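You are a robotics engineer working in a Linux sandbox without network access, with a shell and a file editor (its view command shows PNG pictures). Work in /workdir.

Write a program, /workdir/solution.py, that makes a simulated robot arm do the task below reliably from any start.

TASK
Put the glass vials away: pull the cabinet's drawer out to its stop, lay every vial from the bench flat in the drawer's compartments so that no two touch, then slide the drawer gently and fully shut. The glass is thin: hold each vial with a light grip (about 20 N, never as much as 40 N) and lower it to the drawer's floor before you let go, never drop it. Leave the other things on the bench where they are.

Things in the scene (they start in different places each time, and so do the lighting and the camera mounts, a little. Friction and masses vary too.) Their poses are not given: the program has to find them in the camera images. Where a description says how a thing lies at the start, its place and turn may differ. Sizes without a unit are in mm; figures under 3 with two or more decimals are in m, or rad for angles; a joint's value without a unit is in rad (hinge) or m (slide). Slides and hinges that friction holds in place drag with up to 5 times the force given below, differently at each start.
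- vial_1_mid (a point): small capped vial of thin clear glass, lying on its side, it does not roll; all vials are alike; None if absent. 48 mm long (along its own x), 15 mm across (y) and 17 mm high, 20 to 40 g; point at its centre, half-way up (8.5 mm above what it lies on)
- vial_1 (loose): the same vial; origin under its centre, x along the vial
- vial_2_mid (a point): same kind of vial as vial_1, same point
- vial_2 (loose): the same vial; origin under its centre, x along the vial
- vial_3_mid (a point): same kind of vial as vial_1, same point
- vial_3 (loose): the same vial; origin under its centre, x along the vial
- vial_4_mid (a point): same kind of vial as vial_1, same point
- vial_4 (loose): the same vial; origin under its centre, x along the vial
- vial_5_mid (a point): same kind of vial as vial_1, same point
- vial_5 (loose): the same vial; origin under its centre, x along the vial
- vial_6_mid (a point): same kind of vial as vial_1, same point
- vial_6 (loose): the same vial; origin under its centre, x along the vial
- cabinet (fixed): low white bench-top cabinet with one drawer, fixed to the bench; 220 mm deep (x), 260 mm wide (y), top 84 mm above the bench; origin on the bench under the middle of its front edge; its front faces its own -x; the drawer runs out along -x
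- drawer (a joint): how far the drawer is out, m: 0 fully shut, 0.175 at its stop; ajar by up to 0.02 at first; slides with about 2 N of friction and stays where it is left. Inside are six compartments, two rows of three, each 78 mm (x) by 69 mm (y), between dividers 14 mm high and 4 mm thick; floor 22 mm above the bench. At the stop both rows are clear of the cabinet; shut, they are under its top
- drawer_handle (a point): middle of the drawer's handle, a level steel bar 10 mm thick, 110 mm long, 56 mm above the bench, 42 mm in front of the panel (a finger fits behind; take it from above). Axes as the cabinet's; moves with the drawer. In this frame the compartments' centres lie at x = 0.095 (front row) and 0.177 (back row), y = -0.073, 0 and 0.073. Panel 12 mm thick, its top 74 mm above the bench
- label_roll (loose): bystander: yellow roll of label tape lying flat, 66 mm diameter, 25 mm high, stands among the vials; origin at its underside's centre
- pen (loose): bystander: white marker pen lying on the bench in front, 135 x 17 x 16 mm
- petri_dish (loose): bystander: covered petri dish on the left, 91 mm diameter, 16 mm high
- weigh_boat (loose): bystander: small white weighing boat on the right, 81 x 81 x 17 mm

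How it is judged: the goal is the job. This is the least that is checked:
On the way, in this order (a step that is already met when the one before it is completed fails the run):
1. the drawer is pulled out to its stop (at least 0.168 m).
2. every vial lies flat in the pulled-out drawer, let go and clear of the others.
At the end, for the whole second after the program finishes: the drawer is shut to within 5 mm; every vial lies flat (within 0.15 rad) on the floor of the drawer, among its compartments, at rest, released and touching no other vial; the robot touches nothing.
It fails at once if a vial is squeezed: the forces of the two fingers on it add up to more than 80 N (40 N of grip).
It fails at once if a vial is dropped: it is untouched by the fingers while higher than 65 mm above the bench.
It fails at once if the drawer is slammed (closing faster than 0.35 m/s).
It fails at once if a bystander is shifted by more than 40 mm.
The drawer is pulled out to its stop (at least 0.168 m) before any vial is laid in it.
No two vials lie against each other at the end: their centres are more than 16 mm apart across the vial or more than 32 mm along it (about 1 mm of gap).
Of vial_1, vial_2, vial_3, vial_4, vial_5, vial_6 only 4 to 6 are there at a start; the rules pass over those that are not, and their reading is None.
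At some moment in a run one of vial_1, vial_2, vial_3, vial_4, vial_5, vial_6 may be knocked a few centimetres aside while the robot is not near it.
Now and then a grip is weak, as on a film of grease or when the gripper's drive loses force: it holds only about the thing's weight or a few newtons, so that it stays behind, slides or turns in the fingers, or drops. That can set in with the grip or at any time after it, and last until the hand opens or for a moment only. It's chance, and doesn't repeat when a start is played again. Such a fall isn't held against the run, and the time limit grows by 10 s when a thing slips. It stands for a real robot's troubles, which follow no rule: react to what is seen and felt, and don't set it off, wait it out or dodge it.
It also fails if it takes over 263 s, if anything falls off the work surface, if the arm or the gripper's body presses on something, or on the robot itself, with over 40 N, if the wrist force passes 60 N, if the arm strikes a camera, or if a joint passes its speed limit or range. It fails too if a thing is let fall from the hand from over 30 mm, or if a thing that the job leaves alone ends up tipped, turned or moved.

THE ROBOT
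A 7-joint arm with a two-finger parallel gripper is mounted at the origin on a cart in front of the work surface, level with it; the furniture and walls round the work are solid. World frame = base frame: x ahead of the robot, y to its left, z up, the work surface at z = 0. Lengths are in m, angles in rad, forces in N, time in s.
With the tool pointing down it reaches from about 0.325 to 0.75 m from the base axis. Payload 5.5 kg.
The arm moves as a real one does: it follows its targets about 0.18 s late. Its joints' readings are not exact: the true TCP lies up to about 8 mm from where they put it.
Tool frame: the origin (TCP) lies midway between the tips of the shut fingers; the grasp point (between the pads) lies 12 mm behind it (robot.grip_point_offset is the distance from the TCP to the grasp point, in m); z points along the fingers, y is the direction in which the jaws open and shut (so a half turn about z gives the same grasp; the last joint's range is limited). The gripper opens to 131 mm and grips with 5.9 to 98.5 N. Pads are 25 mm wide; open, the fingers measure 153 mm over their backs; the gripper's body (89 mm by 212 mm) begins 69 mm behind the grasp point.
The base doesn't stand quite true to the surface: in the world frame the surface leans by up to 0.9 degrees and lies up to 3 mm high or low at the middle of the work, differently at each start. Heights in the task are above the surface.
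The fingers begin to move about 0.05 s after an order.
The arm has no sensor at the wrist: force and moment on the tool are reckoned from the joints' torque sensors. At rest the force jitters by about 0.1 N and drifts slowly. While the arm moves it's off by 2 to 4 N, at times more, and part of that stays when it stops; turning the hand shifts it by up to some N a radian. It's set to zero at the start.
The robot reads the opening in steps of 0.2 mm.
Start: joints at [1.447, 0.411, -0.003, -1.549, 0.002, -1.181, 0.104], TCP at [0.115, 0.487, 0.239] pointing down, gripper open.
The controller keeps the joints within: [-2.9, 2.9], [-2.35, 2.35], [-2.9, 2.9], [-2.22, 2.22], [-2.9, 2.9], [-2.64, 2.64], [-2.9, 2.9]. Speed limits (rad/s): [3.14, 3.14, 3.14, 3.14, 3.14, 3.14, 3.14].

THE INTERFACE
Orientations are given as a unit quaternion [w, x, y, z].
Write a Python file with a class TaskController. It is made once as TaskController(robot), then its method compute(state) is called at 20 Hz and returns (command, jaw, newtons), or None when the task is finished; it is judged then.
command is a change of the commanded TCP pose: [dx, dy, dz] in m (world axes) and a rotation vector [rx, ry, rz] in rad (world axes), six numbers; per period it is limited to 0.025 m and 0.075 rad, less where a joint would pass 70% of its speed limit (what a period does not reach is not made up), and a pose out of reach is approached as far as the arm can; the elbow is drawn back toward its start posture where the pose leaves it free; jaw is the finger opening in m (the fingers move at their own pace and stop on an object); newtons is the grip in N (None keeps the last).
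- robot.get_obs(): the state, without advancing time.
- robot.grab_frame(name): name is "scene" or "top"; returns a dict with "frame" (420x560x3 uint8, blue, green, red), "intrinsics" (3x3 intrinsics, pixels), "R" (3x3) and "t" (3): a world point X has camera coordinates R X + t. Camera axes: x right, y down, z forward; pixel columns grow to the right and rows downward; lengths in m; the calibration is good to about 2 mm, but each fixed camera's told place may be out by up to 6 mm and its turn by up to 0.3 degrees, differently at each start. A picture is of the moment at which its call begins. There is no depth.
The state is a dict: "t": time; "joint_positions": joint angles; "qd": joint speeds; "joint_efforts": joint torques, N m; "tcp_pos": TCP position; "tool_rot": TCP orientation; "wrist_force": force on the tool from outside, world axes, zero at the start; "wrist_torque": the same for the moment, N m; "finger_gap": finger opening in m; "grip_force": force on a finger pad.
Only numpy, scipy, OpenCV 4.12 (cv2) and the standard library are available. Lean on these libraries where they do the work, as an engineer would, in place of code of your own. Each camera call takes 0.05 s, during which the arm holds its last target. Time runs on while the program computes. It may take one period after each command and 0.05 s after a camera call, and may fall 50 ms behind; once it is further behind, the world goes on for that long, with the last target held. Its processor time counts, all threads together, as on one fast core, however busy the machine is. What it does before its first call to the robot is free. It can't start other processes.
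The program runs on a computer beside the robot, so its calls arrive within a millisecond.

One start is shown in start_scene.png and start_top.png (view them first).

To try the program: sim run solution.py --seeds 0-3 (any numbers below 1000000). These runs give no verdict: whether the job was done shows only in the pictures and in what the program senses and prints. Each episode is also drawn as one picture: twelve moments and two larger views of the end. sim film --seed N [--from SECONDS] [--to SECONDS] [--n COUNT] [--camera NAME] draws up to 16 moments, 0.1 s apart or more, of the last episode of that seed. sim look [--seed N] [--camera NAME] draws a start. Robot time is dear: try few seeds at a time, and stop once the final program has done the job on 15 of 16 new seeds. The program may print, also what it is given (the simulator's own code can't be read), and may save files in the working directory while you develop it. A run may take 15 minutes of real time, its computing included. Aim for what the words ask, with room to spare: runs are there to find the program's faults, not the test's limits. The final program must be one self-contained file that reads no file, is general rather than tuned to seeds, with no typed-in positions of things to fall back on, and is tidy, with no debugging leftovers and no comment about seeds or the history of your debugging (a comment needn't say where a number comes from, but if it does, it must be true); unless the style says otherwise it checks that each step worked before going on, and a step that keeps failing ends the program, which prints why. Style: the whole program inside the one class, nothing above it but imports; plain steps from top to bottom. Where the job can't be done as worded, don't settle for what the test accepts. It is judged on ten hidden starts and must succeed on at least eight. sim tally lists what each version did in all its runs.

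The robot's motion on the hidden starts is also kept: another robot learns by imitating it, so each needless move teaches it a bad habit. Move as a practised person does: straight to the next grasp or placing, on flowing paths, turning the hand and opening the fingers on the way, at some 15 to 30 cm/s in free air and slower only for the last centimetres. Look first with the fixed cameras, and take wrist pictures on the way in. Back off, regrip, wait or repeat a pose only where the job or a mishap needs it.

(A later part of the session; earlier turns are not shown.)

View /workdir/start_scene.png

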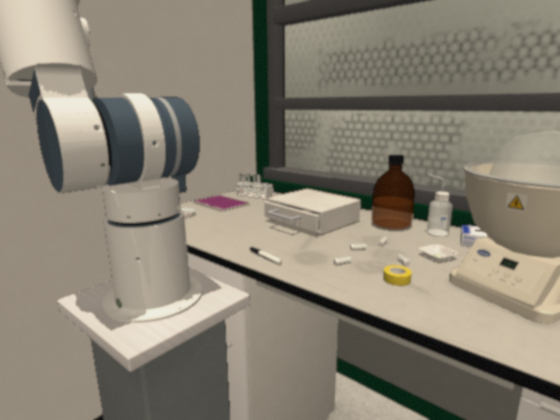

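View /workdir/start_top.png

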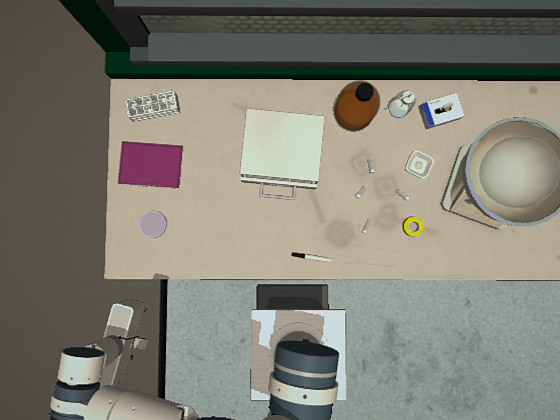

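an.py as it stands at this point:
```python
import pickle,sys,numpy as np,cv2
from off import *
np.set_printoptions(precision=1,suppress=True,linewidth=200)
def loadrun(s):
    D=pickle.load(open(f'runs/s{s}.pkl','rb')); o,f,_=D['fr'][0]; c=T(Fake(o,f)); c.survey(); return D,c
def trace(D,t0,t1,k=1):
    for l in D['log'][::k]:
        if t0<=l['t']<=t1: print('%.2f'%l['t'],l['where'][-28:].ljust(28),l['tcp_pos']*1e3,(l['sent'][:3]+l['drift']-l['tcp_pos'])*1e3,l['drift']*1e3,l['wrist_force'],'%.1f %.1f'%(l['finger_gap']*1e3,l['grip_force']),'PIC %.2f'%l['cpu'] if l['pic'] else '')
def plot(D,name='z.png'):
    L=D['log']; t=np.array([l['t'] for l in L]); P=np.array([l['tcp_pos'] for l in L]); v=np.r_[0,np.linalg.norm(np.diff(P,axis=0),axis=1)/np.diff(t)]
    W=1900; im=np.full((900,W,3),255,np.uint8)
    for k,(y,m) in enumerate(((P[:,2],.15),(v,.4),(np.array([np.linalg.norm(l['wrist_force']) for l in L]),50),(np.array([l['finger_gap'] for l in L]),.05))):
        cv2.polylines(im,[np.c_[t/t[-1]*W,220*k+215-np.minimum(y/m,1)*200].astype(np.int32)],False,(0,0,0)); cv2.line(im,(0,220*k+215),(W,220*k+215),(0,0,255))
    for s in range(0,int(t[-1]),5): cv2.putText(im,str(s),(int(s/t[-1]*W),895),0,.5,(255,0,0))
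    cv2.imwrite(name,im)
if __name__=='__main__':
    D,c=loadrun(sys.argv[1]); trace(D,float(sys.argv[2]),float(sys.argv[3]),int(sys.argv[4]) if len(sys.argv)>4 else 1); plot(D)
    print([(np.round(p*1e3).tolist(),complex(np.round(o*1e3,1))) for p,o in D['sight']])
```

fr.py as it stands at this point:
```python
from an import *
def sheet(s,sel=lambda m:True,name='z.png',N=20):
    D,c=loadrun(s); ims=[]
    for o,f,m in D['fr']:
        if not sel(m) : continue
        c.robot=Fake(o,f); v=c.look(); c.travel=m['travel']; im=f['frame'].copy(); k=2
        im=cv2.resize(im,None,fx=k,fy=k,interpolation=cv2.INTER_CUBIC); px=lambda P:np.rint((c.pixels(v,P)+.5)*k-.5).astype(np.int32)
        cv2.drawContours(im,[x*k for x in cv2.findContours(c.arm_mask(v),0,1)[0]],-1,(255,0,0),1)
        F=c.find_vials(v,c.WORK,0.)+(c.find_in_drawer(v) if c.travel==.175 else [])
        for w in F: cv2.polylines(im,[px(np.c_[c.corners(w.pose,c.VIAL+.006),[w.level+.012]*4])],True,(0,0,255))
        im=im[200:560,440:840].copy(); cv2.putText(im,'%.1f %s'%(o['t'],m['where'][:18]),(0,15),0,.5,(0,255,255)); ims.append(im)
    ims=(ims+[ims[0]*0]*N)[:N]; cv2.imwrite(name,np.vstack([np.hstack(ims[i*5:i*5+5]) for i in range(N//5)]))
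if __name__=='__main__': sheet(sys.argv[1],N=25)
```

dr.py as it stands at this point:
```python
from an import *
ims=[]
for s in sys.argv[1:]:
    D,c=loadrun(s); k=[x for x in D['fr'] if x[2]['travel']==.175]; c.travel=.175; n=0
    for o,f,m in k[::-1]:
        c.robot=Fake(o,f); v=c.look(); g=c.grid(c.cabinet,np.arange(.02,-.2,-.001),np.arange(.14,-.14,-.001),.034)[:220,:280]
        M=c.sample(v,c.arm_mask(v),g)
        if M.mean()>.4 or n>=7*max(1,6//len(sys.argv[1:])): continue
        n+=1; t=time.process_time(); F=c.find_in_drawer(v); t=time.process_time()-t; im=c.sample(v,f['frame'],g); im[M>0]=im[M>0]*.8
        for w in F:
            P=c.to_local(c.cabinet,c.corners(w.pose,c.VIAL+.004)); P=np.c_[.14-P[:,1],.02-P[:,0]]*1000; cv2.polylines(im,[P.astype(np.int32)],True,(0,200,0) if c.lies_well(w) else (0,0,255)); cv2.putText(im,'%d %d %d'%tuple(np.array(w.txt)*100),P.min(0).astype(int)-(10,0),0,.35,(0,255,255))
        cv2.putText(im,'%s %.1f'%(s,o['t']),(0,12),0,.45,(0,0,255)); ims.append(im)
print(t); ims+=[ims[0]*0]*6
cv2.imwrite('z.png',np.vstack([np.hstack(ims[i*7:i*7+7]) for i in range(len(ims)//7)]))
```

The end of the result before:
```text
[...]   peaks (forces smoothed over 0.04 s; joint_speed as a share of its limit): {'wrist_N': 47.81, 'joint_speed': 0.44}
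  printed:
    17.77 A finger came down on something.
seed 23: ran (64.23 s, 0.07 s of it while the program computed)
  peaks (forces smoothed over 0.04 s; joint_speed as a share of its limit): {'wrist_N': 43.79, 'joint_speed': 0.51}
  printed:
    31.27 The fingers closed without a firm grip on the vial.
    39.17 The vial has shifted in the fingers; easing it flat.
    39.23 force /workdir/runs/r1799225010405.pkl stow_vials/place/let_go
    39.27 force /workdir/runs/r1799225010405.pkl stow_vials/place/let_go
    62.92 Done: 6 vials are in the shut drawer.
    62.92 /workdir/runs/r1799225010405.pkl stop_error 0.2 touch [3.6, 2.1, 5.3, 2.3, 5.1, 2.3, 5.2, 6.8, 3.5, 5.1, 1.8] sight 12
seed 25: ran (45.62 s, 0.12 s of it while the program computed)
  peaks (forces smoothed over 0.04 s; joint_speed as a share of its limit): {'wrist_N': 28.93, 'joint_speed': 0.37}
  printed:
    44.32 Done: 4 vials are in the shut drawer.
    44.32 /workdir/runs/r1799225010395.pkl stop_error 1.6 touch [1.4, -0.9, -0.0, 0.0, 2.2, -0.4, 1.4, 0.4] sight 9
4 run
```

```bash
cd /workdir; sim film --seed 10 --from 16.6 --to 17.8 --n 4 --camera scene; python3 an.py 23 30.3 31.4 | cut -c1-140;  python3 an.py 23 38.3 39.6 | cut -c1-140; python3 fr.py 23; cp z.png z2.png; python3 dr.py 23 25 37
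```

View /workdir/z2.png

View /workdir/z.png

```bash
cd /workdir; ls -t pics | head -6; cp pics/$(ls -t pics | grep '_10.png' | tail -1) z3.png
```

View /workdir/z3.png

```text
picture: /workdir/pics/part_0_10.png
30.32 stow_vials/pick/feel_down    [469.4 157.6  56.8] [-0.8  0.7 -8. ] [1.4 3.2 2.5] [-2.3 -3.2  0.1] 22.9 0.0 
30.38 stow_vials/pick/feel_down    [469.5 157.8  55. ] [-0.9  0.5 -7.9] [1.4 3.2 2.5] [-2.4 -2.7  0. ] 22.9 0.0 
30.43 stow_vials/pick/feel_down    [469.4 157.9  53.2] [-0.8  0.4 -7.9] [1.4 3.2 2.5] [-2.8 -3.5  0.6] 22.9 0.0 
30.48 stow_vials/pick/feel_down    [469.4 158.1  51.4] [-0.8  0.2 -7.8] [1.4 3.2 2.5] [-1.7 -2.5  0.9] 22.9 0.0 
30.52 stow_vials/pick/feel_down    [469.1 158.4  49.5] [-0.5 -0.1 -7.7] [1.4 3.2 2.5] [-1.3 -3.1  1.2] 22.9 0.0 
30.57 stow_vials/pick/feel_down    [469.  158.7  47.6] [-0.3 -0.4 -7.6] [1.4 3.2 2.5] [-2.3 -2.3  1.1] 22.9 0.0 
30.62 stow_vials/pick/feel_down    [468.9 158.8  45.8] [-0.2 -0.5 -7.5] [1.4 3.2 2.5] [-1.8 -2.7  1. ] 22.9 0.0 
30.68 stow_vials/pick/feel_down    [468.8 159.   44. ] [-0.2 -0.7 -7.4] [1.4 3.2 2.5] [-1.8 -3.   1.3] 22.9 0.0 
30.73 stow_vials/pick/feel_down    [468.7 159.1  42.2] [-0.1 -0.8 -7.4] [1.4 3.2 2.5] [-1.8 -3.   2.8] 22.9 0.0 
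30.77 stow_vials/pick/feel_down    [468.6 159.3  40.4] [-0.  -0.9 -7.3] [1.4 3.2 2.5] [-2.  -3.7  2.6] 22.9 0.1 
30.82 stow_vials/pick              [469.2 158.9  39.2] [-0.6 -0.6  6. ] [1.4 3.2 2.5] [-3.9 -5.4 20. ] 22.9 8.8 
30.88 stow_vials/pick/close        [470.  158.3  38.6] [-1.4  0.   6.6] [1.4 3.2 2.5] [-6.1 -6.8 35.4] 22.9 16.4 PIC 0.09
30.98 stow_vials/pick/close        [470.  157.8  38.4] [-1.4  0.5  4.8] [1.4 3.2 2.5] [-3.1 -8.2 34.8] 22.9 16.1 
31.02 stow_vials/pick/close        [469.2 158.4  38.9] [-0.6 -0.1  2.3] [1.4 3.2 2.5] [ 0.1 -4.7 19. ] 17.9 8.2 
31.07 stow_vials/pick/close        [468.  159.   39.6] [ 0.6 -0.7  1.6] [1.4 3.2 2.5] [-1.4 -4.1 18.1] 8.6 8.2 
31.12 stow_vials/pick/close        [468.  159.2  40.2] [ 0.6 -0.9  1. ] [1.4 3.2 2.5] [-1.  -4.8 19. ] 3.1 8.3 
31.18 stow_vials/pick/close        [468.1 159.   40.2] [ 0.5 -0.6  1.1] [1.4 3.2 2.5] [-1.5 -4.  23.3] 1.2 11.0 
31.23 stow_vials/pick/close        [468.2 159.   40.2] [ 0.5 -0.6  1. ] [1.4 3.2 2.5] [-0.4 -5.7 22. ] 0.5 10.3 
31.27 stow_vials/recover/let_go    [468.1 158.9  40.2] [ 0.5 -0.6  1. ] [1.4 3.2 2.5] [-0.7 -5.1 22.3] 0.5 10.4 
31.32 stow_vials/recover/let_go    [468.2 158.9  40.2] [ 0.5 -0.6  1. ] [1.4 3.2 2.5] [-0.8 -5.1 22.4] 0.5 10.6 
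31.38 stow_vials/recover/let_go    [467.9 159.5  40.1] [ 0.7 -1.2  1.1] [1.4 3.2 2.5] [-2.4 -0.8 18.7] 5.5 8.5 
[([113.0, 483.0], (3.4-2.9j)), ([383.0, 205.0], (0.9-8.2j)), ([351.0, 93.0], (-0.8-9j)), ([468.0, -129.0], (-3.7-7.1j)), ([529.0, 122.0], (-
38.33 stow_vials/place/glance      [454.5 131.9  86.1] [-2.6 21.6 -9.8] [1.1 3.3 2.4] [-3.7 -3.7 -0.6] 14.8 19.9 
38.38 stow_vials/place/until       [454.5 138.9  86. ] [ -2.6  15.6 -16. ] [1.1 3.3 2.4] [-3.2 -4.6 -0.8] 14.8 19.9 PIC 0.02
38.48 stow_vials/place/until       [454.6 149.3  84.6] [ -2.6   5.3 -19.2] [1.1 3.3 2.4] [-3.7 -4.6  0. ] 14.8 19.9 
38.52 stow_vials/place/until       [453.7 151.6  82.9] [ -1.7   2.9 -22.1] [1.1 3.3 2.4] [-4.7 -5.1  0.1] 14.8 19.9 
38.58 stow_vials/place/until       [454.2 151.9  80.9] [ -2.1   2.5 -24.2] [1.1 3.3 2.4] [-4.5 -6.   1.4] 14.8 19.9 
38.62 stow_vials/place/feel_down   [456.7 152.8  77.5] [ -4.7   1.7 -25.9] [1.1 3.3 2.4] [-4.  -5.5  1.3] 14.8 19.9 
38.67 stow_vials/place/feel_down   [457.2 155.6  72.5] [ -5.1  -1.2 -24.6] [1.1 3.3 2.4] [-3.7 -4.1  1.6] 14.8 19.9 
38.73 stow_vials/place/feel_down   [455.5 157.5  66.3] [ -3.4  -3.1 -20.7] [1.1 3.3 2.4] [-4.1 -4.6  1.1] 14.8 19.9 
38.77 stow_vials/place/feel_down   [453.9 157.4  60.3] [ -1.9  -3.  -16.5] [1.1 3.3 2.4] [-3.2 -4.  -0.8] 14.8 19.9 
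38.83 stow_vials/place/feel_down   [453.  156.6  55. ] [ -1.   -2.2 -12.9] [1.1 3.3 2.4] [-4.  -4.9  0.2] 14.8 19.9 
38.88 stow_vials/place/feel_down   [452.6 155.6  50.8] [ -0.6  -1.2 -10.4] [1.1 3.3 2.4] [-3.4 -5.4  0. ] 14.8 19.9 
38.92 stow_vials/place/feel_down   [452.6 154.8  47.7] [-0.5 -0.4 -9.1] [1.1 3.3 2.4] [-3.8 -4.1  0.4] 14.8 19.9 
38.98 stow_vials/place/feel_down   [452.7 154.5  45.4] [-0.6 -0.1 -8.5] [1.1 3.3 2.4] [-4.1 -4.2  0.7] 14.8 19.9 
39.02 stow_vials/place/feel_down   [452.9 154.5  43.4] [-0.8 -0.1 -8.3] [1.1 3.3 2.4] [-3.6 -4.   0.3] 14.8 19.9 
39.08 stow_vials/place/feel_down   [452.9 154.5  41.6] [-0.9 -0.1 -8.3] [1.1 3.3 2.4] [-3.3 -3.7  0.7] 14.8 19.9 
39.12 stow_vials/place/feel_down   [452.9 154.5  39.8] [-0.9 -0.1 -8.1] [1.1 3.3 2.4] [-2.2 -4.3  1.3] 14.8 19.9 
39.17 stow_vials/place/let_go      [453.6 154.2  39. ] [0. 0. 0.] [1.1 3.3 2.4] [-5.5 -4.  26.9] 14.8 20.0 
39.23 stow_vials/place/let_go      [455.  154.   38.7] [-1.4  0.2  0.3] [1.1 3.3 2.4] [-7.  -2.9 41.6] 14.8 20.0 
39.27 stow_vials/place/let_go      [456.2 154.9  37.6] [-2.6 -0.7  1.4] [1.1 3.3 2.4] [-6.8  3.1 45.6] 19.8 22.3 
39.33 stow_vials/pick/until        [456.9 155.5  37.9] [-3.3 -1.3  2.6] [1.1 3.3 2.4] [-4.4  3.4 38.8] 24.4 18.2 PIC 0.06
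39.42 stow_vials/pick/until        [457.9 154.5  38.1] [-4.3 -0.3  6.5] [1.1 3.3 2.4] [-3.4  1.9 32.8] 26.5 14.8 
39.48 stow_vials/pick/until        [457.9 154.6  38.2] [-4.3 -0.4 12.2] [1.1 3.3 2.4] [-3.   1.4 26.7] 26.8 12.1 
39.52 stow_vials/pick/until        [457.3 154.6  38.3] [-3.6 -0.4 19. ] [1.1 3.3 2.4] [-3.2 -0.1 12.1] 27.0 5.4 
39.58 stow_vials/pick/until        [454.4 153.5  38.3] [-0.7  0.2 26.2] [1.1 3.3 2.4] [-3.7 -2.6 -0.2] 27.0 0.0 
[([113.0, 483.0], (3.4-2.9j)), ([383.0, 205.0], (0.9-8.2j)), ([351.0, 93.0], (-0.8-9j)), ([468.0, -129.0], (-3.7-7.1j)), ([529.0, 122.0], (-
0.013132955999999751
```

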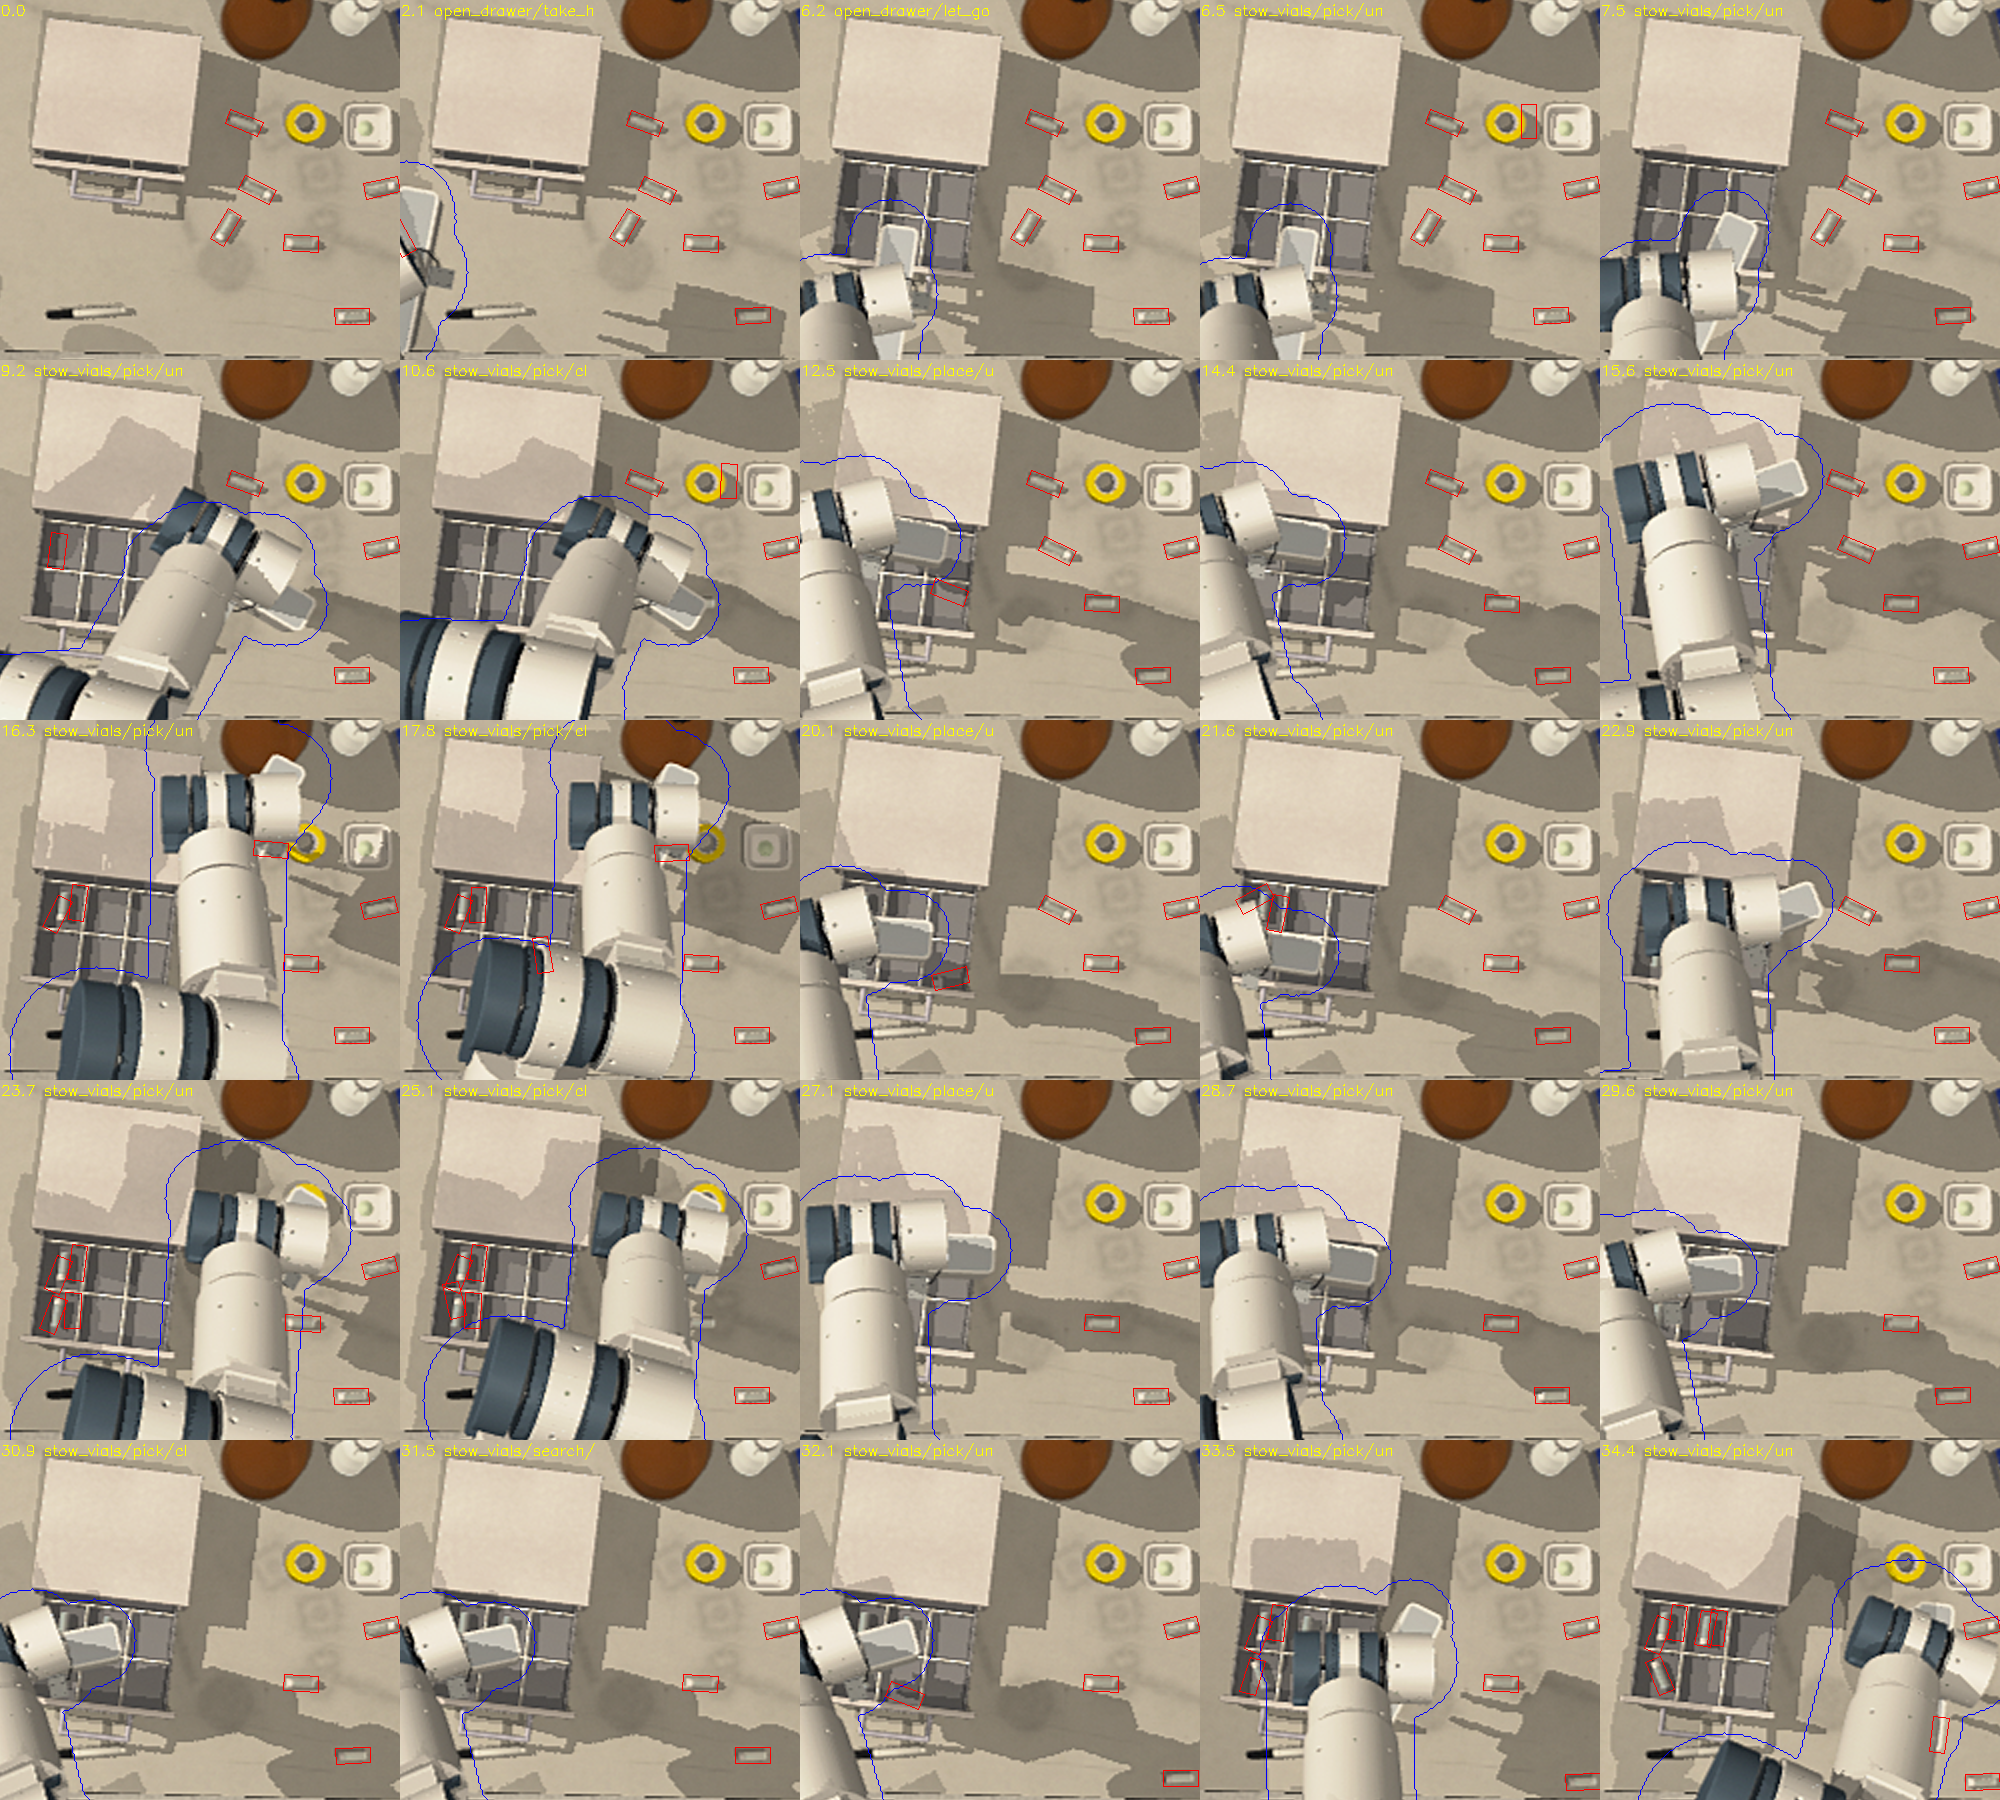

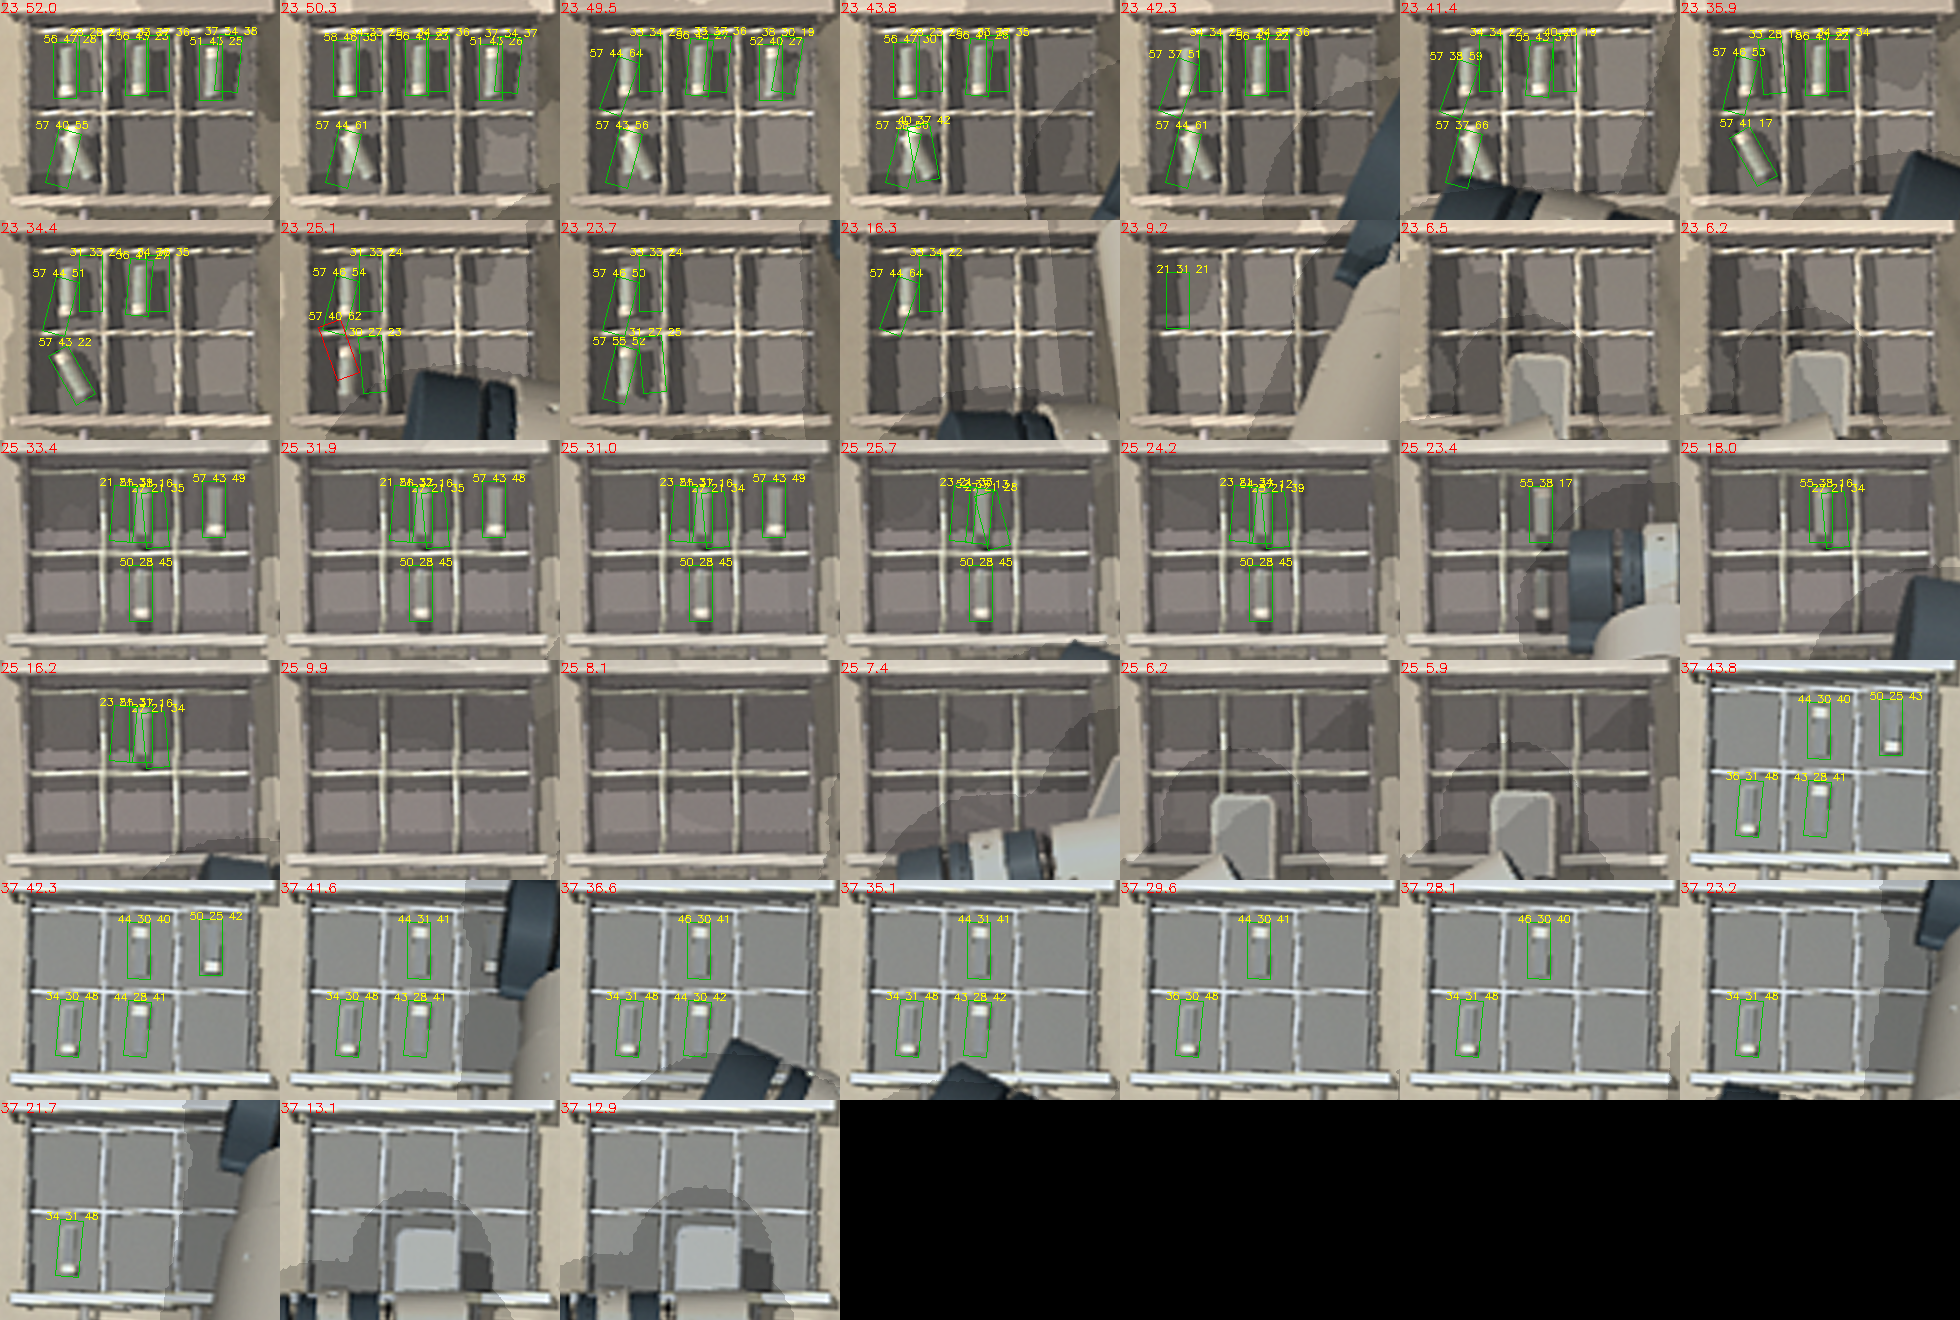

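```text
part_0_10.png
film_52_37.png
film_52_25.png
film_52_23.png
film_52_10.png
film_48_37.png
```

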